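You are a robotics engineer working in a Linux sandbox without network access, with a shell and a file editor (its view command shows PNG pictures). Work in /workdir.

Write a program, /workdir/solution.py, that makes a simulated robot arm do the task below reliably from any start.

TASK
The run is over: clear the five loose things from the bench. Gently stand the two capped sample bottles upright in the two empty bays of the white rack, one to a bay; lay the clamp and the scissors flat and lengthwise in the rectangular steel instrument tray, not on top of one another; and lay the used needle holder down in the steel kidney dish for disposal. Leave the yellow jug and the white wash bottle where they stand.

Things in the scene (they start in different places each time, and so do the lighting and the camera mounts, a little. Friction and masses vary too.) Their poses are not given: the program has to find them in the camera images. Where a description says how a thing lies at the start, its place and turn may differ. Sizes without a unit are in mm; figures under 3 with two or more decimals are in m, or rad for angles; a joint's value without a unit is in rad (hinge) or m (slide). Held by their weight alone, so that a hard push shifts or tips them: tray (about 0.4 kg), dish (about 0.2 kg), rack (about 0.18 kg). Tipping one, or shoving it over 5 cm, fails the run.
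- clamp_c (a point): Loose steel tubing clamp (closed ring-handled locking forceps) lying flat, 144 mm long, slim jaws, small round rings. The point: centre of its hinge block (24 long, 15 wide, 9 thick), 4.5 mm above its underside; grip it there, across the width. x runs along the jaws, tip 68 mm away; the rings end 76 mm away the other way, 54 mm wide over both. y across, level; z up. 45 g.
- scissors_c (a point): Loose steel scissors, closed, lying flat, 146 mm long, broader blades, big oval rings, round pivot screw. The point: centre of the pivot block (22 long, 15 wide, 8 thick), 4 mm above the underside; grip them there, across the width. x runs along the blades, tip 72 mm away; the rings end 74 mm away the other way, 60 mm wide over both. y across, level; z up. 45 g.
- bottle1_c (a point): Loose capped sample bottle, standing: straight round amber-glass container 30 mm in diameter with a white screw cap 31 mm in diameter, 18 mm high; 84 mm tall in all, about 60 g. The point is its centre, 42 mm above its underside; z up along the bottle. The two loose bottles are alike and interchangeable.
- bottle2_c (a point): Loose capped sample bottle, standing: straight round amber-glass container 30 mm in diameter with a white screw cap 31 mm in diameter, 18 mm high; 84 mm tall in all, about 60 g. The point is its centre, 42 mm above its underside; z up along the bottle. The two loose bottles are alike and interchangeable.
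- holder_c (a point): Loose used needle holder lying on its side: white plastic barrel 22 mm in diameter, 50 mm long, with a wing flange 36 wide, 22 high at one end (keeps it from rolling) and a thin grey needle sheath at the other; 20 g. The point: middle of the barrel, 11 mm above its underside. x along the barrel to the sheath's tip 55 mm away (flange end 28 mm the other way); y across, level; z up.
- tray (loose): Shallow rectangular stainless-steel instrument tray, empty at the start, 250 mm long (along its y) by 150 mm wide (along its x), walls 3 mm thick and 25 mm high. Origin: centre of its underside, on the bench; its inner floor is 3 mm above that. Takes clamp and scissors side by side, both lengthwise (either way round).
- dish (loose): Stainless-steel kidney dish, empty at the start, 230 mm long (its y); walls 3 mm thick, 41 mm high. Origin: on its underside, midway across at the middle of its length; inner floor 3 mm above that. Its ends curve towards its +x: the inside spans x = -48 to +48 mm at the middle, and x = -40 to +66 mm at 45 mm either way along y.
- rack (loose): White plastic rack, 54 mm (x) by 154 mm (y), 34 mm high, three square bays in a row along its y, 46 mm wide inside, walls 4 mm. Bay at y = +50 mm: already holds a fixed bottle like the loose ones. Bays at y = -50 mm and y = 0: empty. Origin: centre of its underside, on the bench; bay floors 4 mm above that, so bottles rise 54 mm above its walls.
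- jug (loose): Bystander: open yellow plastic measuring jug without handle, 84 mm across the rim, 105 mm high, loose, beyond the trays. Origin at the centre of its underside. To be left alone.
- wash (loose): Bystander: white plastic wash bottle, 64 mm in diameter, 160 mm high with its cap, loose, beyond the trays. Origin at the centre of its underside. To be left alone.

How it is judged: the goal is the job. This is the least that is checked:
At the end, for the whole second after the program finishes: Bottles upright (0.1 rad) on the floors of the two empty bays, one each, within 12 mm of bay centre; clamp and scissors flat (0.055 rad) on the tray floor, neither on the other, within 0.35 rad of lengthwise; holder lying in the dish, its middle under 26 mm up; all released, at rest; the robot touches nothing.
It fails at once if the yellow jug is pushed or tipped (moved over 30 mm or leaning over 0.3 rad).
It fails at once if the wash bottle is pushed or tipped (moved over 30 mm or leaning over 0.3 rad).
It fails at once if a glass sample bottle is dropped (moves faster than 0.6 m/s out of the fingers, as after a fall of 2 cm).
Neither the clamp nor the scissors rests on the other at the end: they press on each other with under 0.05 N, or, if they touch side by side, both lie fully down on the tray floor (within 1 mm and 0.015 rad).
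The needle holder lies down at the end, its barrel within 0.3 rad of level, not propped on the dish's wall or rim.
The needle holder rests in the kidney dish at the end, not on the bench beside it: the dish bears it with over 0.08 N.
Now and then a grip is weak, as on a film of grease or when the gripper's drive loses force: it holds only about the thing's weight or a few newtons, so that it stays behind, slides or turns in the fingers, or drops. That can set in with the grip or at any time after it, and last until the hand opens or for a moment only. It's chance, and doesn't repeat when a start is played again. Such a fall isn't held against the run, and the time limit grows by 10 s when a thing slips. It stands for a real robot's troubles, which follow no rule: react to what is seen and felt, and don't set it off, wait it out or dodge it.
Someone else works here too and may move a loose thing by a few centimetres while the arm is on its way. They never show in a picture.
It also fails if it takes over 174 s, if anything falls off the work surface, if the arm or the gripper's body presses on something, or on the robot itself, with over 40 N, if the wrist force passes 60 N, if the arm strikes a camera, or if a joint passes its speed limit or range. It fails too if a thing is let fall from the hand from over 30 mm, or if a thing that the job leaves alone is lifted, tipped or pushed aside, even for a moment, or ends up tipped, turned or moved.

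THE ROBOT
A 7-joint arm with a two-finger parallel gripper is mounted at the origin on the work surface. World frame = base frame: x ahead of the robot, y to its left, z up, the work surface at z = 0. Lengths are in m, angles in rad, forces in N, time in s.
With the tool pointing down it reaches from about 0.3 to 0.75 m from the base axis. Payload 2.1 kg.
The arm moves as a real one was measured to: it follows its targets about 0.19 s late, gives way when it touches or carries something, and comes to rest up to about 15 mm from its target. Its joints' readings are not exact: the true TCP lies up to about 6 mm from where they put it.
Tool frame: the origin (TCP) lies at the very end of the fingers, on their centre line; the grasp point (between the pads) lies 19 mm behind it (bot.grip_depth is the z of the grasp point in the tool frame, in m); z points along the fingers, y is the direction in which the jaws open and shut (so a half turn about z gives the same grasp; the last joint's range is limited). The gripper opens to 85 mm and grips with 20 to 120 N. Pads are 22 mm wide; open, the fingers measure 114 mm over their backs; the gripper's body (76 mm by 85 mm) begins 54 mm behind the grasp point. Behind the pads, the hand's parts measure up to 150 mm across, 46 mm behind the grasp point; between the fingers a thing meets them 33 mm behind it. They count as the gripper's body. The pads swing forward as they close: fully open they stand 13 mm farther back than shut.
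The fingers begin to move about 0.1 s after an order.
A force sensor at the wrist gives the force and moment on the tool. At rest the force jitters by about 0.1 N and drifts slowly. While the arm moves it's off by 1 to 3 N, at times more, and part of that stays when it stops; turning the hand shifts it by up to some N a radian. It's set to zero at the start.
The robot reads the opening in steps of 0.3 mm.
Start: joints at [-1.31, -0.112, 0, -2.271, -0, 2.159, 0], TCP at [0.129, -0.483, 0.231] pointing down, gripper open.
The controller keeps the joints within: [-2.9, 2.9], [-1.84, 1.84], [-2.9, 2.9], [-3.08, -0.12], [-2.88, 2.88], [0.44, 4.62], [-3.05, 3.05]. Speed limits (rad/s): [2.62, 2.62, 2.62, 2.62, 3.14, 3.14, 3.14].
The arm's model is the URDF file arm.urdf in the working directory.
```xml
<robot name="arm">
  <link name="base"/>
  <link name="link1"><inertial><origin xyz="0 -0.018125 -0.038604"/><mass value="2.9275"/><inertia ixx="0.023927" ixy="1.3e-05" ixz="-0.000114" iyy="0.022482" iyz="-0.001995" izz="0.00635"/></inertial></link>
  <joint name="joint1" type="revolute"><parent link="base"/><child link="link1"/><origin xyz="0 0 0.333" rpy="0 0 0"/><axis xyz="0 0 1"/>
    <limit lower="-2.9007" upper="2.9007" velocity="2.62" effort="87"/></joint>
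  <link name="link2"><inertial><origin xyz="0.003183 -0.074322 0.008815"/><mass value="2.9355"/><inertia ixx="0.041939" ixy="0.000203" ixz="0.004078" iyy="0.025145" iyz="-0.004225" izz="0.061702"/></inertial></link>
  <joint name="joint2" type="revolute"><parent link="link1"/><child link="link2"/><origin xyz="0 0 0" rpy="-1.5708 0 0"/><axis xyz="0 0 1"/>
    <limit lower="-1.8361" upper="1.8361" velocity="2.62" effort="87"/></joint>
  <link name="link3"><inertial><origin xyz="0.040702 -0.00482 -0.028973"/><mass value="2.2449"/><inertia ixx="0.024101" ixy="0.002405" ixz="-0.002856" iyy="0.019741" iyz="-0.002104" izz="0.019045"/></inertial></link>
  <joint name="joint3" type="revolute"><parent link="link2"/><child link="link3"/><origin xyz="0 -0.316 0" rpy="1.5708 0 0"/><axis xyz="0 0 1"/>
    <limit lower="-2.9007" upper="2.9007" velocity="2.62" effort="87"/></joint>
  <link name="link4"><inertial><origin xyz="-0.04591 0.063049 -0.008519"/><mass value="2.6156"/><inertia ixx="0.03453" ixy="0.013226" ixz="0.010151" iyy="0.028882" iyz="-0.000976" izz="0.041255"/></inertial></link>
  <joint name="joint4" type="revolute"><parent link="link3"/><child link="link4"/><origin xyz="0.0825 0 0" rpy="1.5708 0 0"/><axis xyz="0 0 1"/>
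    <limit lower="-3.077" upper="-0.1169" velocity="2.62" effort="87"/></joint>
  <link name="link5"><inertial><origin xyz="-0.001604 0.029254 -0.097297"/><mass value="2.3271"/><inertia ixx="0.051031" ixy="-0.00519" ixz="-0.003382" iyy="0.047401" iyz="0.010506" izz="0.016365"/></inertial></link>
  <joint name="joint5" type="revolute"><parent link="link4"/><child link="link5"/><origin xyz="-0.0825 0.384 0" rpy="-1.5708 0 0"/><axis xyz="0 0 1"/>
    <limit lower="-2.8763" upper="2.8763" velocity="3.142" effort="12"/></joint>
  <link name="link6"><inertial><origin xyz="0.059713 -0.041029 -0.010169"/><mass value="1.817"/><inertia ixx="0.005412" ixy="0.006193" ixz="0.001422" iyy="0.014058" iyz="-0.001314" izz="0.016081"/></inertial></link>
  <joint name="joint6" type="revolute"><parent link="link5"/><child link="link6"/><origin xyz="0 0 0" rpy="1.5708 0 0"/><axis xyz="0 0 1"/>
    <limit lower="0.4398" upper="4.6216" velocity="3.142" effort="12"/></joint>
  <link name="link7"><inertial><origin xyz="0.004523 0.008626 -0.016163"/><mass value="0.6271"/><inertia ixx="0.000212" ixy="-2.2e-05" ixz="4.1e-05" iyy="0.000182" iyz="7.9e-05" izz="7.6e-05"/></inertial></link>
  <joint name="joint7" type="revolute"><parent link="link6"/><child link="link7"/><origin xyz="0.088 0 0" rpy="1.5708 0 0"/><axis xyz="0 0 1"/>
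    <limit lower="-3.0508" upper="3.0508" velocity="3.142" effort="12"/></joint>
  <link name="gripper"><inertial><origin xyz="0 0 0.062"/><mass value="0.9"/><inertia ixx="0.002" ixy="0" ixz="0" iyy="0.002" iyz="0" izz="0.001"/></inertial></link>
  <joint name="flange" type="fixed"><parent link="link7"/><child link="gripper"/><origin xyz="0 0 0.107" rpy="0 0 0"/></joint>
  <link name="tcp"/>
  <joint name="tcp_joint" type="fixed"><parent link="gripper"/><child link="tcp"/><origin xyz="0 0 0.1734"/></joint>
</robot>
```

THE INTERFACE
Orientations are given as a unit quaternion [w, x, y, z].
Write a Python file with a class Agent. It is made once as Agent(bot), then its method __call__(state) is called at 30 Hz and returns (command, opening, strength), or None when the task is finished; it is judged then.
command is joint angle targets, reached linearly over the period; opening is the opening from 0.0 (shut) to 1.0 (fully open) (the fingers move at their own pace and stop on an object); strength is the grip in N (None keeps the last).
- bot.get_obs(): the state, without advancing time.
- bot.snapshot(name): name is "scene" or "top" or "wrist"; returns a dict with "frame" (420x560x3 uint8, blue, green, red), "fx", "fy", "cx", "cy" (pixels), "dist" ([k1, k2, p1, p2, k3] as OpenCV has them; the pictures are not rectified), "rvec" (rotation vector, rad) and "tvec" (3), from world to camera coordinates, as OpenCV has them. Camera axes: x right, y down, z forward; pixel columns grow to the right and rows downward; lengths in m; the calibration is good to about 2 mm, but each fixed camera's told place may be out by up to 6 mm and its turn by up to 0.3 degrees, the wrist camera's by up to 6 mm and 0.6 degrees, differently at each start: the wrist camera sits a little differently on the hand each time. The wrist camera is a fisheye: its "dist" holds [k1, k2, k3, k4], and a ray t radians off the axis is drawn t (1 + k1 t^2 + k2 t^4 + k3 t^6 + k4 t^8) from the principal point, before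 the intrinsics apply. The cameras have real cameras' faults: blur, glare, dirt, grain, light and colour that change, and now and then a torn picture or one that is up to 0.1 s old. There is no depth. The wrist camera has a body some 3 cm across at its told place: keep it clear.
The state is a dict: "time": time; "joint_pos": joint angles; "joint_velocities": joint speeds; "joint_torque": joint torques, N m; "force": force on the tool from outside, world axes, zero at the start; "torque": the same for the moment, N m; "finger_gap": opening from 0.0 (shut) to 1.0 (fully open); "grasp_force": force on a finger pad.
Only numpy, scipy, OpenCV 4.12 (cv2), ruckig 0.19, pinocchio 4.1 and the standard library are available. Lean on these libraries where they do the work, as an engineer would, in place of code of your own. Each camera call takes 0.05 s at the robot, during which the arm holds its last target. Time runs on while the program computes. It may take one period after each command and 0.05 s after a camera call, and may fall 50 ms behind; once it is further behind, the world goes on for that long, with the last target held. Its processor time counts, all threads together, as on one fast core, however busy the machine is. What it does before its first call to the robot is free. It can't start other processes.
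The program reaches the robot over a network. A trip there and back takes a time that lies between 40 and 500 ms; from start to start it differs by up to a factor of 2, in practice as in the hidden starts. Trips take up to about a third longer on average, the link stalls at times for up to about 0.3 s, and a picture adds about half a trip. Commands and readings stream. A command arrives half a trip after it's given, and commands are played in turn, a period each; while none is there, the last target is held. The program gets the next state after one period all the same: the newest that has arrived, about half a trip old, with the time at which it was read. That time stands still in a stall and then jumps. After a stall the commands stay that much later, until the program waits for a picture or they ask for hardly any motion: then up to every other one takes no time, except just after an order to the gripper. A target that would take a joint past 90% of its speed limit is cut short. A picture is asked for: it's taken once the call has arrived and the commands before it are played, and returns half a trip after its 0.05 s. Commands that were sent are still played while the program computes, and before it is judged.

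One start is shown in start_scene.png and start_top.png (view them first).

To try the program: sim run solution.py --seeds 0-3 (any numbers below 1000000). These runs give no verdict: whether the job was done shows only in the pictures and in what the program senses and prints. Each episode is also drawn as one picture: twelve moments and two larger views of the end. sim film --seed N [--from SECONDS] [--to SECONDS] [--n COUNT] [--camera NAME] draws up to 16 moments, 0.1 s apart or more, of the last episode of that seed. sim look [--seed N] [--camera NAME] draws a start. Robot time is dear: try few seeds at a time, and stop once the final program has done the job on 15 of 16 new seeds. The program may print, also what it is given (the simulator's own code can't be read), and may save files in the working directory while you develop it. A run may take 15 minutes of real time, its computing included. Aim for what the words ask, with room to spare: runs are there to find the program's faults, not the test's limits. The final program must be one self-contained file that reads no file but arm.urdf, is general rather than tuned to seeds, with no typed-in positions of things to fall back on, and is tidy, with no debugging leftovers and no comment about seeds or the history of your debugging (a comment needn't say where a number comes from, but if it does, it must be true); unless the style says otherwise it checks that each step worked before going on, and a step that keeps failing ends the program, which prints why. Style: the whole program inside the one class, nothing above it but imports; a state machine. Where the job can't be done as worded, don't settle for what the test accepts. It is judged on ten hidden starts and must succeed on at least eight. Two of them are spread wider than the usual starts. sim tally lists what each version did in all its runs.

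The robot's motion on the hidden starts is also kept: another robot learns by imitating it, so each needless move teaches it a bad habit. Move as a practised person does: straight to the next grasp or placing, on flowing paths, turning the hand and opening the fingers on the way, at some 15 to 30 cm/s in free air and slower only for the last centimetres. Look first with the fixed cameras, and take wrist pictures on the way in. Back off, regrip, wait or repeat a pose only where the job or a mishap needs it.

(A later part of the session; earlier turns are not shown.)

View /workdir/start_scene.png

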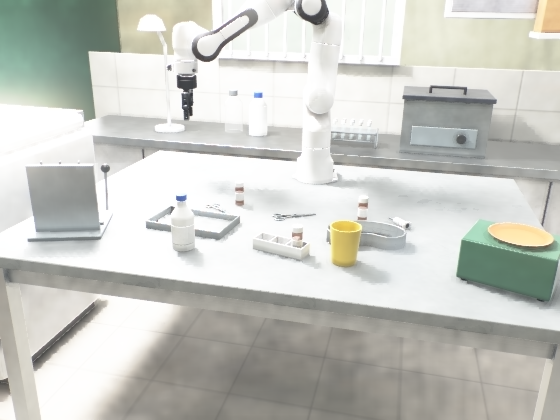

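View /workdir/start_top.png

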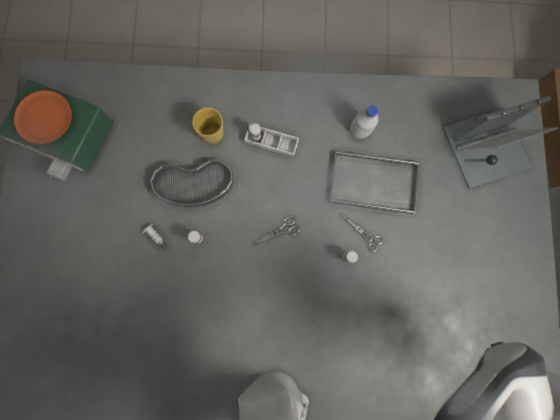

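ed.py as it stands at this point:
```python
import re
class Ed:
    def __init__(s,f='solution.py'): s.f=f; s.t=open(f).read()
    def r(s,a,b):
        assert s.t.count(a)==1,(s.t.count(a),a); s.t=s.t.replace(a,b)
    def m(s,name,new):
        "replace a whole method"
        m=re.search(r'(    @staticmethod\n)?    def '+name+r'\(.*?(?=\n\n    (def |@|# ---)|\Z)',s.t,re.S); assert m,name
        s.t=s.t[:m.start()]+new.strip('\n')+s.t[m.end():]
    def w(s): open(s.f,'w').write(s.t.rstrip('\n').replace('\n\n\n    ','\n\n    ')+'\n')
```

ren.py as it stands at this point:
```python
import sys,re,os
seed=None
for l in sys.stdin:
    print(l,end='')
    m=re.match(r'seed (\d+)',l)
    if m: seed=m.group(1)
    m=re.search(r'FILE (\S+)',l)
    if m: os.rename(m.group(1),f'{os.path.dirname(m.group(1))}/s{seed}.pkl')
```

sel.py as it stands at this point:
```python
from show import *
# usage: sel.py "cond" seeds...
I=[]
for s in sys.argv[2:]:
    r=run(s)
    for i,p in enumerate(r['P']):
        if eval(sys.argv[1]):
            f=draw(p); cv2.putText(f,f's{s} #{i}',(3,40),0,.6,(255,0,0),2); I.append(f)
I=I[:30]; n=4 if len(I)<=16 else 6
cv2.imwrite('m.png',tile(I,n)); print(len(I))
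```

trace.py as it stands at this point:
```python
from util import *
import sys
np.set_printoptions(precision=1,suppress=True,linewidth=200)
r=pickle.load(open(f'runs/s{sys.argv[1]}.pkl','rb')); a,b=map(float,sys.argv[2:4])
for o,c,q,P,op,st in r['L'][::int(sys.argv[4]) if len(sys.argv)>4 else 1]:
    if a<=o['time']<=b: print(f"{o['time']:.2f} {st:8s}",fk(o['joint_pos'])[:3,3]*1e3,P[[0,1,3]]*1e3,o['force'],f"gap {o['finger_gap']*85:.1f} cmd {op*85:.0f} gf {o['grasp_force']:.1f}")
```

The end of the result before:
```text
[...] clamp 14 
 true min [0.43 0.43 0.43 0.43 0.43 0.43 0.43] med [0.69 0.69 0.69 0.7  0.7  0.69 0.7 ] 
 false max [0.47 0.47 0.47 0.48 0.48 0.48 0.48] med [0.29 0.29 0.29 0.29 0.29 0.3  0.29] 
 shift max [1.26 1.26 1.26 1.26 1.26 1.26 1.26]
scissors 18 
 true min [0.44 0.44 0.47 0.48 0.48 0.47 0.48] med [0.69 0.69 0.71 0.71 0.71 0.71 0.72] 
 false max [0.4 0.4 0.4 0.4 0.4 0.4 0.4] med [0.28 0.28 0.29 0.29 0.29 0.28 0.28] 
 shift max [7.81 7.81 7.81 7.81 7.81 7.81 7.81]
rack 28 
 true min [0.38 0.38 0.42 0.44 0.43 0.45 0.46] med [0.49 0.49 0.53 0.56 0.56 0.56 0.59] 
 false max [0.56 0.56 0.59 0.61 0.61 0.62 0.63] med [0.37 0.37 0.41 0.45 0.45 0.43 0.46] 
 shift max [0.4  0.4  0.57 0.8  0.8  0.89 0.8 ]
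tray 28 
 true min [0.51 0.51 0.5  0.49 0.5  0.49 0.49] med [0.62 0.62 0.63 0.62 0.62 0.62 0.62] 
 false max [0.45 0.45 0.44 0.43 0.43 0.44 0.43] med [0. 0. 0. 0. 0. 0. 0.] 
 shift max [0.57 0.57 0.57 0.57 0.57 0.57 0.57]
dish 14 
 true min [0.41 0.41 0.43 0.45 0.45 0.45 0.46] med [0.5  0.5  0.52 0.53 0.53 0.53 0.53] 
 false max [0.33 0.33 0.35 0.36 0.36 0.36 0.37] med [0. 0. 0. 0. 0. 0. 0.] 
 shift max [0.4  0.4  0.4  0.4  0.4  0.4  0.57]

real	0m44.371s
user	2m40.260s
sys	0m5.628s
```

```bash
cd /workdir && export OMP_NUM_THREADS=1 OPENBLAS_NUM_THREADS=1 && cp solution.py v2.py && python - <<'E'
from ed import Ed
e=Ed()
e.r("::3, ::3])), 0.6)","::3, ::3])), 0.15)")
e.r("found=0.4, seen=0.4),","found=0.48, seen=0.45),")
e.r('''        return dict(kind=kind, pose=None, sureness=-1.0, close=False, ruled_out=[], placed=False, setbacks=0,
                    landed=None, let_go=False, dropped=False)
''','''        return dict(kind=kind, pose=None, sureness=-1.0, close=False, missed_at=[], placed=False, setbacks=0,
                    touched=False, landed=None, let_go=False, dropped=False)
''')
e.r('''        lost["ruled_out"].append(lost["pose"])''','''        lost["missed_at"].append(lost["pose"])''')
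e.r('''        for wrong in thing["ruled_out"]:
            scores *= [0.6 if np.linalg.norm(wrong[:2] - pose[:2]) < 0.04 else 1.0 for pose, _ in matches]
        sureness = scores.max() / self.KINDS[kind]["found"]
        if sureness > thing["sureness"]:
            thing.update(kind=kind, pose=matches[scores.argmax()][0], sureness=sureness)
        return thing["sureness"] > 1
''','''        best = np.argmax(scores * [0.65 ** self.misses(thing, pose) for pose, _ in matches])
        sureness = scores[best] / self.KINDS[kind]["found"]
        if sureness > thing["sureness"]:
            thing.update(kind=kind, pose=matches[best][0], sureness=sureness)
        return thing["sureness"] > 1

    @staticmethod
    def misses(thing, pose):
        """How often the wrist camera has failed to see the thing near a pose."""
        return sum(np.linalg.norm((pose - missed)[:2]) < 0.04 for missed in thing["missed_at"])

    def benefit(self, thing, pose):
        """A factor on a match's score: a faint one will do where the thing was missed and then surely found again."""
        there = np.linalg.norm((pose - thing["pose"])[:2]) < 0.024
        return 1.6 if there and thing["sureness"] > 1 and self.misses(thing, pose) else 1.0
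''')
e.r('''thing["kind"].endswith("bottle") and thing["setbacks"]:''','''thing["kind"].endswith("bottle") and thing["touched"]:''')
e.r('''        matches = [(score / self.KINDS[kind]["seen"], pose, kind) for kind in self.guises(thing)
''','''        matches = [(score * self.benefit(thing, pose) / self.KINDS[kind]["seen"], pose, kind)
                   for kind in self.guises(thing)
''')
e.r('''        if score < self.KINDS[kind]["seen"]:
            return False''','''        if score * self.benefit(self.home, pose) < self.KINDS[kind]["seen"]:
            return False''')
e.m('state_reach','''
    def state_reach(self):
        """Come down round the thing; for a lying one, until the fingertips touch what it lies on."""
        self.opening, self.thing["touched"] = self.way_in, True
        lying, swing = self.spec("grasp") == 0, self.swing(self.way_in)
        rim = self.rim_in_jaws() if lying else 0.0
        if rim:                               # it has fallen across a wall, which must not be gripped with it
            yield from self.descend(self.target, rim + 0.025, self.bench_z + rim + 0.002, feel=False)
            return "grip"
        goal = self.bench_z + (-swing if lying else self.spec("grasp"))
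        touch = yield from self.descend(self.target, self.spec("top") + 0.015, goal, feel=lying)
        early = touch is not None and touch > goal + 0.0075
        before, self.thing["landed"] = self.thing["landed"], touch if early else None
        if early and not (lying and before is not None and abs(touch - before) < 0.003):
            return self.setback("the fingers landed on something", "approach")
        if lying and touch is not None:       # twice at the same height, that is what the thing lies on
            self.bench_z = self.bench_z if early else touch + swing
            yield from self.ease_off(touch + swing + 0.001)
        return "grip"
''')
e.r('''        self.in_hand = np.array([offset[0], 0.0, np.pi * round(offset[2] / np.pi) * (self.spec("grasp") == 0)])
''','''        self.in_hand = np.array([offset[0], 0.0, 0.0])
        if self.spec("grasp") == 0:           # its underside is at the fingertips, whatever it lay on
            self.in_hand[2] = np.pi * round(offset[2] / np.pi)
            self.grasp_z = min(self.grasp_z, self.bench_z + 0.003)
''')
e.r('''    def yaws_near(self''','''    def rim_in_jaws(self):
        """The height of a container's wall that the jaws would close on at the grasp, or 0."""
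        return max(self.KINDS[kind]["top"] * any(
            (np.abs(self.relative(self.target, np.r_[point, 0.0])[:2]) < [0.014, self.way_in / 2]).all()
            for point in self.contour(kind, home["pose"])) for kind, home in self.homes.items())

    def yaws_near(self''')
e.r('''        for yaw, (opening, cost) in itertools.product(
                self.yaws_near(pose, yaws), ((self.spec("opening"), 0.0), (self.spec("width") + 0.016, 1.0))):
            hand = np.r_[pose[:2], yaw]
''','''        narrow = self.spec("width") + 0.016
        for yaw, (opening, aside, cost) in itertools.product(self.yaws_near(pose, yaws), (
                (self.spec("opening"), 0.0, 0.0), (narrow, 0.0, 1.0), (narrow, 0.004, 4.0), (narrow, -0.004, 4.0))):
            hand = self.compose(np.r_[pose[:2], yaw], [0.0, aside, 0.0])
''')
e.w()
E
cat t6.py | head -40; time python t6.py
```

```text
from util import *
import time,sys,glob
from solution import Agent
np.set_printoptions(precision=2,suppress=True,linewidth=200)
class Bot:
    def __init__(s,d): s.d=d
    def snapshot(s,n): return s.d[n]
    def get_obs(s): return s.d['st']
R=pickle.load(open('R.pkl','rb'));GT=pickle.load(open('GT.pkl','rb'));M=[]
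for s in range(28):
    d=load(s); a=Agent(Bot(d)); t=time.process_time(); a(d['st']); t=time.process_time()-t
    G=[p for k,p in R[s][3:6]]+GT[s]
    M.append(a.mount*1e3)
    print(s,a.state,f'{t:.2f}',a.mount*1e3,[round(1e3*min(np.hypot(*(x['pose']-g)[:2]) for g in G)) for x in a.things],[round(1e3*np.hypot(*(a.homes[k]['pose']-p)[:2])) for k,p in R[s][:3]],np.array([x['sureness'] for x in list(a.homes.values())+a.things]))
print(np.mean(M,0),np.std(M,0))
0 approach 1.78 [-2.7  -2.7   0.7  -5.92] [0, 0, 0, 0, 1] [0, 0, 0] [2.4  2.52 2.15 2.1  1.91 1.49 1.9  2.04]
1 approach 1.76 [ 3.18 -1.56 -0.76 -7.12] [0, 0, 0, 0, 3] [1, 1, 0] [2.8  2.01 1.48 2.08 1.96 1.35 1.65 1.55]
2 approach 1.81 [-1.32 -2.82 -3.   -3.88] [0, 0, 0, 0, 0] [0, 0, 0] [1.82 2.22 1.97 2.02 1.81 1.32 2.27 1.48]
3 approach 1.51 [-0.52  0.8   1.62  4.52] [0, 0, 0, 3, 1] [1, 1, 1] [2.49 1.48 1.55 2.16 2.08 1.42 1.27 1.12]
4 approach 1.53 [-0.4   3.42 -4.66  1.28] [0, 0, 0, 1, 2] [10, 0, 1] [1.44 1.97 1.36 2.14 2.02 1.4  1.21 1.14]
5 approach 2.10 [-2.2   5.82 -2.3  -8.  ] [0, 1, 0, 3, 5] [0, 1, 0] [1.73 2.24 1.74 2.11 2.05 1.37 1.89 0.86]
6 approach 1.73 [-2.3  -0.4   3.1  -1.52] [0, 0, 0, 9, 1] [0, 0, 0] [1.22 1.8  1.87 1.81 1.79 1.26 1.36 1.2 ]
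7 approach 1.62 [ 1.1   0.4  -0.02 -2.92] [0, 0, 0, 2, 1] [0, 0, 0] [1.98 1.83 1.84 2.2  2.17 1.31 1.57 1.39]
8 approach 1.48 [ 1.8  -0.4  -0.4   1.52] [1, 1, 0, 0, 1] [0, 0, 0] [2.15 2.51 1.91 1.95 1.93 1.23 2.03 2.01]
9 approach 1.86 [-3.    0.52  0.24 -4.48] [0, 252, 0, 1, 0] [0, 0, 1] [1.51 2.39 1.53 1.48 1.44 0.93 1.48 1.09]
10 approach 1.46 [ 3.18 -1.68 -4.16 -0.16] [0, 1, 0, 0, 1] [14, 0, 0] [1.57 2.43 1.73 2.15 2.14 1.37 1.89 1.1 ]
11 approach 1.97 [ -2.48  -3.    -3.92 -10.52] [0, 0, 1, 1, 0] [0, 1, 1] [2.07 1.51 1.16 1.76 1.56 1.2  1.38 1.45]
12 approach 1.70 [-0.12  2.02  3.34 -1.88] [0, 0, 0, 0, 0] [0, 0, 0] [2.81 1.76 1.71 2.21 2.15 1.35 2.23 1.64]
13 approach 1.90 [-3.52  0.18  1.44 -1.48] [0, 1, 0, 1, 1] [0, 0, 0] [1.79 2.51 1.98 2.   1.83 1.3  2.21 2.03]
14 approach 1.60 [-2.02 -1.68 -0.46 -4.32] [0, 0, 0, 1, 2] [0, 0, 0] [2.39 1.99 1.96 1.99 1.83 1.39 1.33 1.1 ]
15 approach 1.47 [ 5.02  0.98  2.88 -0.28] [0, 0, 1, 0, 0] [0, 0, 0] [2.81 2.71 2.25 1.99 1.98 1.38 2.12 2.02]
16 approach 2.06 [  0.12  -3.     1.2  -11.76] [0, 0, 0, 0, 2] [0, 0, 0] [2.03 1.72 1.94 1.75 1.6  1.32 2.07 0.83]
17 approach 1.37 [ 0.18  3.4   3.22 -9.88] [0, 0, 0, 2, 2] [0, 0, 0] [1.6  1.41 1.84 2.15 2.01 1.31 1.65 1.14]
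18 approach 1.58 [-1.32 -3.3   1.72 -3.28] [0, 0, 0, 0, 1] [0, 1, 1] [2.48 1.3  1.37 1.71 1.68 1.5  1.63 1.29]
19 approach 1.35 [ 2.48 -0.3  -1.28 -4.48] [0, 0, 0, 0, 0] [0, 0, 0] [2.33 2.49 1.84 2.13 2.12 1.57 2.44 2.02]
20 approach 1.19 [-0.3   0.92  1.26  7.52] [0, 0, 0, 0, 2] [0, 0, 1] [2.14 2.45 1.73 2.   1.92 1.28 2.   1.36]
21 approach 1.27 [-0.3   2.7   0.62  7.32] [0, 0, 0, 0, 1] [0, 0, 0] [2.47 2.11 1.59 1.93 1.89 1.29 1.76 1.31]
22 approach 1.31 [-1.1  -0.4  -3.28  2.92] [0, 1, 0, 0, 0] [0, 0, 0] [2.07 2.13 2.51 2.01 1.91 1.4  2.29 2.02]
23 approach 1.40 [ -1.5   -1.8    3.58 -10.24] [0, 0, 0, 0, 0] [0, 1, 0] [2.17 2.07 1.4  2.23 2.   1.38 2.17 2.04]
24 approach 1.47 [ 3.58  5.6  -1.2  -7.52] [0, 0, 0, 0, 0] [1, 0, 1] [2.39 2.66 1.88 2.28 2.24 1.54 2.11 1.89]
25 approach 1.48 [ 3.18 -1.8  -0.88  0.28] [0, 0, 0, 1, 1] [0, 1, 0] [2.69 1.38 2.14 2.05 2.03 1.28 1.35 1.48]
26 approach 1.81 [  0.3   -3.92  -0.54 -10.8 ] [0, 0, 0, 0, 2] [0, 15, 0] [2.08 1.09 1.91 2.16 2.08 1.43 1.45 1.61]
27 approach 1.35 [-3.7   1.78 -3.04  1.52] [0, 1, 0, 0, 0] [0, 0, 0] [2.53 2.5  1.9  2.18 2.14 1.37 1.91 2.01]
[-0.17 -0.01 -0.18 -2.98] [2.3  2.54 2.37 5.25]

real	0m47.426s
user	0m44.952s
sys	0m2.359s
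```

```bash
cd /workdir && cat >> devtail.py <<'E'

TILT = 0
#TILTLINE
if TILT:
    _Dev2 = Agent
    class Agent(_Dev2):
        "emulates a thing that has turned in the fingers: it is gripped with the hand tilted"
        def state_reach(s):
            if s.spec('grasp')==0 and not s.thing['setbacks']:
                yield from s.tilt({'clamp':TILT,'scissors':-TILT,'holder':TILT}[s.thing['kind']])
            return (yield from super().state_reach())
E
cat > dev.sh <<'E'
cat solution.py devtail.py | sed "s/^#DROPLINE/DROP = ${2:-None}/; s/^#TILTLINE/TILT = ${3:-0}/" > dev.py; sim run dev.py --seeds $1 | python ren.py | grep -v FILE
E
bash dev.sh 24; bash dev.sh 25 None 0.3;  bash dev.sh 23 "[(('clamp','scissors'),30,.006,5)]"
```

```text
seed 24: ran (52.17 s, 1.23 s of it while the program computed)
  peaks (forces smoothed over 0.04 s; joint_speed as a share of its limit): {'wrist_N': 12.23, 'joint_speed': 0.48}; upsets: ['clamp was moved 35 mm at 3.1 s']
  printed:
    49.2 s: all five things are put away.
seed 24 drawn, picture: /workdir/pics/film_61_24.png
1 run
seed 25: ran (57.0 s, 1.28 s of it while the program computed)
  peaks (forces smoothed over 0.04 s; joint_speed as a share of its limit): {'wrist_N': 20.24, 'joint_speed': 0.57}
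  printed:
    27.4 s, holder: one end is down first, easing it flat
    40.8 s, scissors: one end is down first, easing it flat
    52.5 s, clamp: one end is down first, easing it flat
    54.4 s: all five things are put away.
seed 25 drawn, picture: /workdir/pics/film_62_25.png
1 run
seed 23: ran (73.12 s, 1.7 s of it while the program computed)
  peaks (forces smoothed over 0.04 s; joint_speed as a share of its limit): {'wrist_N': 11.05, 'joint_speed': 0.39}; upsets: ['clamp was moved 27 mm at 3.2 s']
  printed:
    emulated slip clamp 42.7
    43.9 s, clamp: it left the fingers
    48.3 s, clamp: the jaws closed to 0 mm with 0 N
    52.0 s, clamp: the jaws closed to 0 mm with 0 N
    55.7 s, clamp: the jaws closed to 0 mm with 0 N
    59.4 s, clamp: the jaws closed to 0 mm with 0 N
    63.1 s, clamp: the jaws closed to 0 mm with 0 N
    66.7 s, clamp: the jaws closed to 0 mm with 0 N
    70.4 s, clamp: the jaws closed to 0 mm with 0 N
    Giving up: the clamp keeps failing.
seed 23 drawn, picture: /workdir/pics/film_63_23.png
1 run
```

View /workdir/pics/film_61_24.png

View /workdir/pics/film_62_25.png

```bash
cd /workdir && python sel.py "p['t']>40 and p['name']=='wrist'" 23; python trace.py 25 38.5 43
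```

View /workdir/m.png

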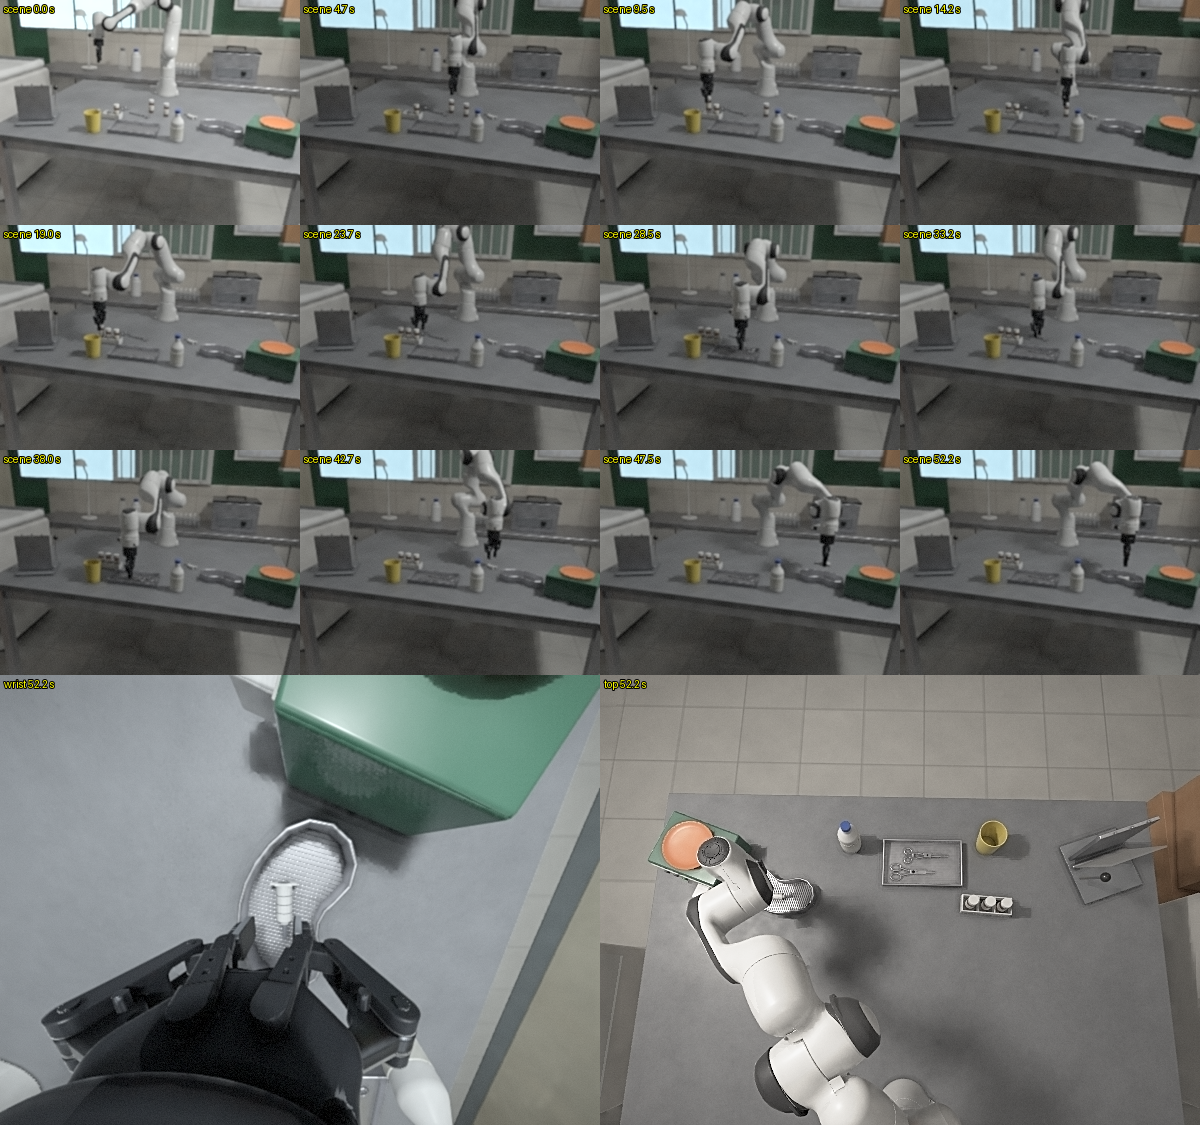

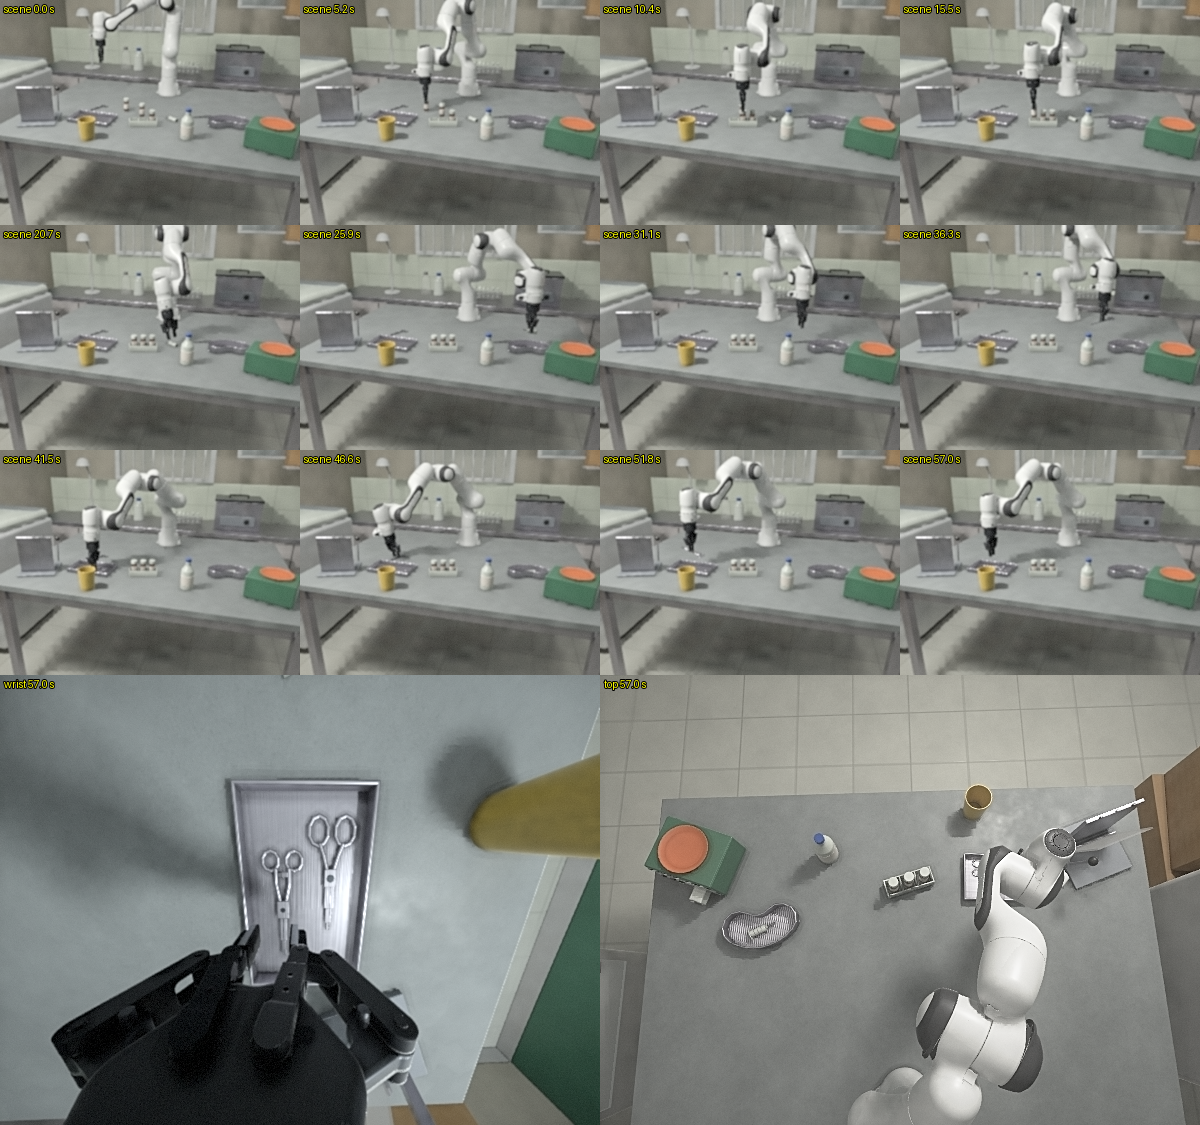

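```text
9
38.51 carry    [ 586.9 -114.3  120.3] [ 631.9 -219.8  116.7] [-0.6 -0.1  0.2] gap 13.4 cmd 0 gf 36.9
38.56 carry    [ 591.8 -126.3  119.8] [ 635.3 -227.8  116.1] [ 0.5 -0.6 -0.3] gap 13.4 cmd 0 gf 36.9
38.59 carry    [ 595.1 -134.3  119.5] [ 638.7 -235.8  115.3] [ 0.  -0.3 -0.6] gap 13.4 cmd 0 gf 36.9
38.62 carry    [ 598.4 -142.3  119.3] [ 642.  -243.8  114.5] [-0.7 -0.3 -0.6] gap 13.4 cmd 0 gf 36.9
38.65 carry    [ 600.9 -148.3  119. ] [ 645.4 -251.8  113.6] [-0.7 -0.5 -0.4] gap 13.4 cmd 0 gf 36.9
38.68 carry    [ 604.2 -156.3  118.7] [ 648.7 -259.7  112.8] [-1.4 -0.1  0.1] gap 13.4 cmd 0 gf 36.9
38.72 carry    [ 607.5 -164.3  118.5] [ 652.  -267.4  111.9] [-0.8 -0.6 -0.6] gap 13.4 cmd 0 gf 36.9
38.74 carry    [ 610.  -170.3  118.2] [ 655.1 -274.8  111.1] [-0.3 -0.4 -0.7] gap 13.4 cmd 0 gf 36.9
38.79 carry    [ 614.9 -182.3  117.8] [ 658.  -281.6  110.2] [-0.2 -0.1 -0.1] gap 13.4 cmd 0 gf 36.9
38.80 carry    [ 615.8 -184.3  117.7] [ 660.6 -287.8  109.4] [-0.5 -0.1  0.1] gap 13.4 cmd 0 gf 36.9
38.83 carry    [ 619.1 -192.2  117.4] [ 662.8 -293.1  108.5] [-1.   0.2  1. ] gap 13.4 cmd 0 gf 36.9
38.89 carry    [ 624.8 -206.2  116.9] [ 664.7 -297.6  107.7] [-0.2  0.5 -0.1] gap 13.4 cmd 0 gf 36.9
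38.92 carry    [ 628.1 -214.2  116.6] [ 666.2 -301.2  106.9] [-0.1  0.6  0.2] gap 13.4 cmd 0 gf 36.9
38.95 carry    [ 630.6 -220.2  116.4] [ 667.4 -304.1  106.2] [-0.4 -0.3 -0.3] gap 13.4 cmd 0 gf 36.9
38.98 carry    [ 633.  -226.2  116.1] [ 668.3 -306.1  105.8] [-0.2 -0.4 -0.3] gap 13.4 cmd 0 gf 36.9
39.02 carry    [ 637.2 -236.2  115.4] [ 668.9 -307.4  105.7] [-0.2  0.2 -0.7] gap 13.4 cmd 0 gf 36.9
39.06 carry    [ 641.3 -246.2  114.5] [ 669.2 -308.1  105.7] [-0.5 -0.7 -0.3] gap 13.4 cmd 0 gf 36.9
39.09 carry    [ 644.6 -254.2  113.6] [ 669.3 -308.4  105.7] [-0.6 -0.4 -0.7] gap 13.4 cmd 0 gf 36.9
39.10 carry    [ 645.4 -256.1  113.4] [ 669.3 -308.5  105.7] [-1.  -0.3 -0.8] gap 13.4 cmd 0 gf 36.9
39.13 carry    [ 648.7 -264.1  112.5] [ 669.3 -308.5  105.7] [-0.2 -0.4 -1.4] gap 13.4 cmd 0 gf 36.9
39.64 lower    [ 667.6 -311.7  105.9] [ 669.3 -308.5  105.7] [-0.4  0.2 -0.5] gap 13.4 cmd 0 gf 36.9
39.79 lower    [ 667.5 -311.7  105.8] [ 669.1 -308.7  105.6] [-0.2  0.2 -0.3] gap 13.4 cmd 0 gf 36.9
39.85 lower    [ 667.5 -311.7  105.8] [ 668.7 -309.   105.4] [-0.1  0.2 -0.2] gap 13.4 cmd 0 gf 36.9
39.88 lower    [ 667.5 -311.7  105.8] [ 668.  -309.5  104.8] [-0.2  0.3 -0.4] gap 13.4 cmd 0 gf 36.9
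39.92 lower    [ 667.5 -311.7  105.8] [ 667.2 -310.1  103.7] [-0.  -0.1 -0.4] gap 13.4 cmd 0 gf 36.9
39.95 lower    [ 667.5 -311.7  105.8] [ 666.6 -310.6  101.8] [ 0.1  0.2 -0.5] gap 13.4 cmd 0 gf 36.9
39.98 lower    [ 667.5 -311.7  105.8] [ 666.1 -310.9   99. ] [-0.1  0.2 -0.5] gap 13.4 cmd 0 gf 36.9
40.01 lower    [ 667.5 -311.7  105.8] [ 665.9 -311.1   95.4] [-0.1  0.2 -0.4] gap 13.4 cmd 0 gf 36.9
40.04 lower    [ 667.5 -311.7  105.8] [ 665.9 -311.1   91. ] [-0.1  0.2 -0.2] gap 13.4 cmd 0 gf 36.9
40.08 lower    [ 667.4 -311.9  105.8] [ 665.9 -311.1   86. ] [ 0.1  0.7 -0.3] gap 13.4 cmd 0 gf 36.9
40.12 lower    [ 667.  -312.3  105.6] [ 665.9 -311.1   80.6] [0.4 0.5 0.5] gap 13.4 cmd 0 gf 36.9
40.15 lower    [ 666.2 -312.7  104.9] [ 665.9 -311.1   75. ] [0.2 0.4 0.4] gap 13.4 cmd 0 gf 36.9
40.18 lower    [ 665.3 -313.2  103.7] [ 665.9 -311.1   69.3] [0.1 0.  0.8] gap 13.4 cmd 0 gf 36.9
40.22 lower    [ 664.3 -313.6  101.7] [ 665.9 -311.1   63.7] [-0.1  0.   1.1] gap 13.4 cmd 0 gf 36.9
40.24 lower    [ 663.6 -313.8   99.6] [ 665.9 -311.1   58. ] [-0.6 -0.2  1. ] gap 13.4 cmd 0 gf 36.9
40.28 lower    [ 663.  -313.9   95. ] [ 665.9 -311.1   52.6] [-0.5 -0.8  0.8] gap 13.4 cmd 0 gf 36.9
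40.32 lower    [ 662.8 -313.9   90.2] [ 665.9 -311.1   47.5] [-0.5 -0.6  0.6] gap 13.4 cmd 0 gf 36.9
40.35 lower    [ 662.8 -313.8   84.7] [ 665.9 -311.1   42.9] [-1.   0.   0.5] gap 13.4 cmd 0 gf 36.9
40.38 lower    [ 662.7 -313.8   80.2] [ 665.9 -311.1   38.9] [-0.3 -0.2 -0. ] gap 13.4 cmd 0 gf 36.9
40.42 lower    [ 662.7 -313.7   72.3] [ 665.9 -311.1   35.5] [-0.3  0.4 -0.7] gap 13.4 cmd 0 gf 36.9
40.43 lower    [ 662.6 -313.7   69.1] [ 665.9 -311.1   32.4] [ 0.2  0.7 -0.6] gap 13.4 cmd 0 gf 36.9
40.48 lower    [ 662.6 -313.6   61.2] [ 665.9 -311.1   29.9] [-0.8  1.2 -1.7] gap 13.4 cmd 0 gf 36.9
40.51 lower    [ 662.5 -313.6   55. ] [ 665.9 -311.1   27.7] [-0.6 -0.4 -1.2] gap 13.4 cmd 0 gf 36.9
40.54 lower    [ 662.5 -313.5   49.2] [ 665.9 -311.1   25.8] [-0.2 -0.1 -1.5] gap 13.4 cmd 0 gf 36.9
40.58 lower    [ 662.5 -313.5   43.8] [ 665.9 -311.1   24.2] [ 0.4  0.5 -1.4] gap 13.4 cmd 0 gf 36.9
40.61 lower    [ 662.4 -313.4   39. ] [ 665.9 -311.1   22.8] [-0.3  0.6 -1.8] gap 13.4 cmd 0 gf 36.9
40.63 lower    [ 662.4 -313.4   35.9] [ 665.9 -311.1   21.6] [ 0.5  0.1 -2.1] gap 13.4 cmd 0 gf 36.9
40.67 lower    [ 662.3 -313.3   31.7] [ 665.9 -311.1   20.5] [ 0.2 -0.1 -1.9] gap 13.4 cmd 0 gf 36.9
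40.72 lower    [ 662.4 -313.3   28.5] [ 665.9 -311.1   19.6] [-0.2 -0.1 -1.2] gap 13.4 cmd 0 gf 36.9
40.75 lower    [ 662.5 -313.4   26.6] [ 665.9 -311.1   18.7] [-0.6  0.5  0.6] gap 13.4 cmd 0 gf 37.1
40.78 lower    [ 662.9 -313.5   25.4] [ 665.9 -311.1   17.9] [-0.8  0.8  2. ] gap 13.4 cmd 0 gf 37.3
40.80 lower    [ 663.2 -313.6   25.1] [ 665.9 -311.1   17. ] [-0.8  0.8  2. ] gap 13.4 cmd 0 gf 37.3
40.83 lower    [ 663.7 -313.9   24.9] [ 665.9 -311.1   16.2] [-0.5  0.5  2.7] gap 13.4 cmd 0 gf 37.3
40.88 lower    [ 664.3 -314.2   25.2] [ 665.9 -311.1   15.4] [-0.6  0.4  2.4] gap 13.4 cmd 0 gf 37.3
40.90 lower    [ 664.6 -314.3   25.5] [ 665.9 -311.1   14.5] [-0.5  0.4  2.2] gap 13.4 cmd 0 gf 37.2
40.93 lower    [ 664.9 -314.4   25.7] [ 665.9 -311.1   13.7] [-0.5  0.2  2. ] gap 13.4 cmd 0 gf 37.2
40.98 lower    [ 665.2 -314.5   25.8] [ 665.9 -311.1   12.9] [-0.5  0.5  2.2] gap 13.4 cmd 0 gf 37.2
41.01 lower    [ 665.3 -314.5   25.5] [ 665.9 -311.1   12. ] [-0.4  0.3  2.4] gap 13.4 cmd 0 gf 37.2
41.04 lower    [ 665.5 -314.4   25.1] [ 665.9 -311.1   11.2] [-0.4  0.4  3. ] gap 13.4 cmd 0 gf 37.3
41.08 lower    [ 665.6 -314.3   24.6] [ 665.9 -311.1   10.4] [-0.5  0.6  3.6] gap 13.4 cmd 0 gf 37.3
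41.11 lower    [ 665.8 -314.2   24. ] [ 665.9 -311.1    9.5] [-0.7  0.5  4.1] gap 13.4 cmd 0 gf 37.4
41.14 lower    [ 666.1 -314.1   23.5] [ 665.9 -311.1    8.7] [-0.9  0.6  4.8] gap 13.4 cmd 0 gf 37.5
41.17 lower    [ 666.3 -314.    23.1] [ 665.9 -311.1    7.9] [-1.4  0.6  4.9] gap 13.4 cmd 0 gf 37.5
41.22 lower    [ 666.7 -314.    22.6] [ 665.9 -311.1    7. ] [-0.8  0.5  5.3] gap 13.4 cmd 0 gf 37.6
41.24 lower    [ 666.9 -314.    22.4] [ 665.9 -311.1    6.2] [-0.7  0.   5.3] gap 13.4 cmd 0 gf 37.6
41.28 lower    [ 667.3 -314.    22. ] [ 665.9 -311.1    5.4] [-0.8  0.3  5.7] gap 13.4 cmd 0 gf 37.6
41.30 lower    [ 667.4 -314.    21.8] [ 665.9 -311.1    4.5] [-1.1  0.6  5.3] gap 13.4 cmd 0 gf 37.6
41.34 lower    [ 667.6 -313.9   21.3] [ 665.9 -311.1    3.7] [-0.7  0.5  5.1] gap 13.4 cmd 0 gf 37.7
41.38 lower    [ 667.8 -313.8   20.6] [ 665.9 -311.1    2.9] [-0.4 -0.1  5.1] gap 13.4 cmd 0 gf 37.8
41.42 lower    [ 668.  -313.7   20. ] [ 665.9 -311.1    2. ] [-0.5  0.5  4.8] gap 13.4 cmd 0 gf 37.8
41.44 lower    [ 668.1 -313.7   19.5] [ 665.9 -311.1    1.2] [-0.4  0.2  5.6] gap 13.4 cmd 0 gf 37.9
41.48 lower    [ 668.2 -313.6   18.7] [ 665.9 -311.1    0.4] [-0.6  0.1  5.4] gap 13.4 cmd 0 gf 38.0
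41.50 lower    [ 668.3 -313.5   18.2] [ 665.9 -311.1   -0.5] [-0.3 -0.1  5.1] gap 13.4 cmd 0 gf 38.0
41.54 lower    [ 668.5 -313.4   17.1] [ 665.9 -311.1   -1.3] [-0.4  0.1  5.7] gap 13.4 cmd 0 gf 38.1
41.58 lower    [ 668.7 -313.4   16.1] [ 665.9 -311.1   -2.1] [-0.3 -0.5  4.7] gap 13.4 cmd 0 gf 38.2
41.61 lower    [ 668.7 -313.4   15.4] [ 665.9 -311.1   -3. ] [-0.3 -0.1  5.1] gap 13.4 cmd 0 gf 38.2
41.65 lower    [ 668.8 -313.3   14.3] [ 665.9 -311.1   -3.8] [-0.3 -0.3  5.3] gap 13.4 cmd 0 gf 38.4
41.67 lower    [ 668.8 -313.3   13.6] [ 665.9 -311.1   -4.6] [0.1 0.  5. ] gap 13.4 cmd 0 gf 38.5
41.71 lower    [ 668.8 -313.3   12.7] [ 665.9 -311.1   -5.5] [-0.3  0.1  5.3] gap 13.4 cmd 0 gf 38.6
41.74 lower    [ 668.8 -313.2   11.8] [ 665.9 -311.1   -6.3] [-0.2 -0.   5.8] gap 13.4 cmd 0 gf 38.6
41.77 release  [ 668.8 -313.2   11. ] [ 665.9 -311.1   -7.1] [-0.5  0.2  5.7] gap 13.4 cmd 29 gf 38.7
41.82 release  [ 668.9 -313.2    9.9] [ 665.9 -311.1   -7.7] [-0.5  0.   5.2] gap 13.4 cmd 29 gf 38.8
41.84 release  [ 668.9 -313.1    9.3] [ 665.9 -311.1   -8. ] [-0.3  0.5  5.7] gap 13.4 cmd 29 gf 38.9
41.88 release  [ 668.8 -313.1    8.3] [ 665.9 -311.1   -7.7] [-0.4  0.9  7.4] gap 13.4 cmd 29 gf 39.3
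41.91 release  [ 669.  -313.1    8.2] [ 665.9 -311.1   -6.6] [-1.7  0.8 11. ] gap 13.4 cmd 29 gf 39.7
41.95 release  [ 669.3 -313.2    8.4] [ 665.9 -311.1   -4.9] [-0.7  0.5  6.1] gap 13.4 cmd 29 gf 39.0
41.97 release  [ 669.2 -313.2    8.3] [ 665.9 -311.1   -2.8] [-0.6  0.4  7.4] gap 13.4 cmd 29 gf 39.2
42.00 release  [ 669.3 -313.2    8.2] [ 665.9 -311.1   -0.3] [-1.6  1.1  9.9] gap 13.4 cmd 29 gf 39.5
42.33 approach [ 667.9 -311.2    6.6] [ 665.9 -311.1    2.4] [-0.1  0.4 -0.1] gap 29.0 cmd 29 gf 0.0
42.37 approach [ 667.4 -311.     7.2] [ 665.9 -311.1    5.3] [-0.3 -0.1  0. ] gap 29.0 cmd 29 gf 0.0
42.39 approach [ 667.2 -310.9    7.7] [ 665.9 -311.1    8.7] [0.1 0.2 0.1] gap 29.0 cmd 29 gf 0.0
42.42 approach [ 667.  -310.8    8.2] [ 665.9 -311.1   12.8] [ 0.   0.4 -0. ] gap 29.0 cmd 29 gf 0.0
42.44 approach [ 666.9 -310.7    8.5] [ 665.9 -311.1   17.7] [ 0.2 -0.1  0.1] gap 29.0 cmd 29 gf 0.0
42.48 approach [ 666.7 -310.6    9.2] [ 665.9 -311.1   23.3] [ 0.1 -0.2  0.1] gap 29.0 cmd 29 gf 0.0
42.53 approach [ 666.5 -310.6    9.8] [ 665.9 -311.1   29.5] [ 0.4 -0.2  0.2] gap 29.0 cmd 29 gf 0.0
42.57 approach [ 666.4 -310.5   10.1] [ 665.9 -311.1   36. ] [ 0.1  0.  -0.2] gap 29.0 cmd 29 gf 0.0
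42.58 approach [ 666.4 -310.5   10.2] [ 665.9 -311.1   42.6] [-0.   0.1 -0.2] gap 29.0 cmd 42 gf 0.0
42.63 approach [ 666.3 -310.5   11. ] [ 665.7 -311.2   49.3] [ 0.   0.3 -1.1] gap 29.0 cmd 42 gf 0.0
42.67 approach [ 666.2 -310.5   12.3] [ 665.1 -311.4   55.9] [-0.1 -0.4 -1.5] gap 29.0 cmd 42 gf 0.0
42.70 approach [ 666.3 -310.5   14.5] [ 664.  -311.8   62.6] [-0.2  0.3 -2.1] gap 29.0 cmd 42 gf 0.0
42.73 approach [ 666.3 -310.5   17. ] [ 662.3 -312.5   69.3] [-0.2 -0.6 -1.9] gap 29.0 cmd 42 gf 0.0
42.76 approach [ 666.5 -310.7   21.3] [ 659.7 -313.5   75.9] [-0.8  0.1 -2. ] gap 29.0 cmd 42 gf 0.0
42.80 approach [ 666.9 -310.9   28.2] [ 656.3 -314.8   82.6] [-0.1  0.  -2. ] gap 29.0 cmd 42 gf 0.0
42.81 approach [ 666.9 -310.9   29.8] [ 652.1 -316.4   89.1] [ 0.2  0.1 -1.5] gap 29.0 cmd 42 gf 0.0
42.87 approach [ 667.4 -311.2   41.6] [ 647.  -318.4   95.2] [ 0.6 -0.3 -1. ] gap 31.5 cmd 42 gf 0.0
42.88 approach [ 667.5 -311.3   45.1] [ 641.1 -320.6  100.8] [ 0.4 -0.5 -0.1] gap 33.7 cmd 42 gf 0.0
42.92 approach [ 667.4 -311.5   54.3] [ 634.5 -323.2  105.7] [0.1 0.2 0.4] gap 39.7 cmd 42 gf 0.0
42.96 approach [ 666.8 -311.8   61.6] [ 627.2 -326.   109.8] [ 0.3 -0.1 -0.4] gap 41.9 cmd 42 gf 0.0
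42.99 approach [ 665.5 -312.3   69. ] [ 619.5 -329.   112.9] [ 1.3  0.4 -0.5] gap 41.9 cmd 42 gf 0.0
```

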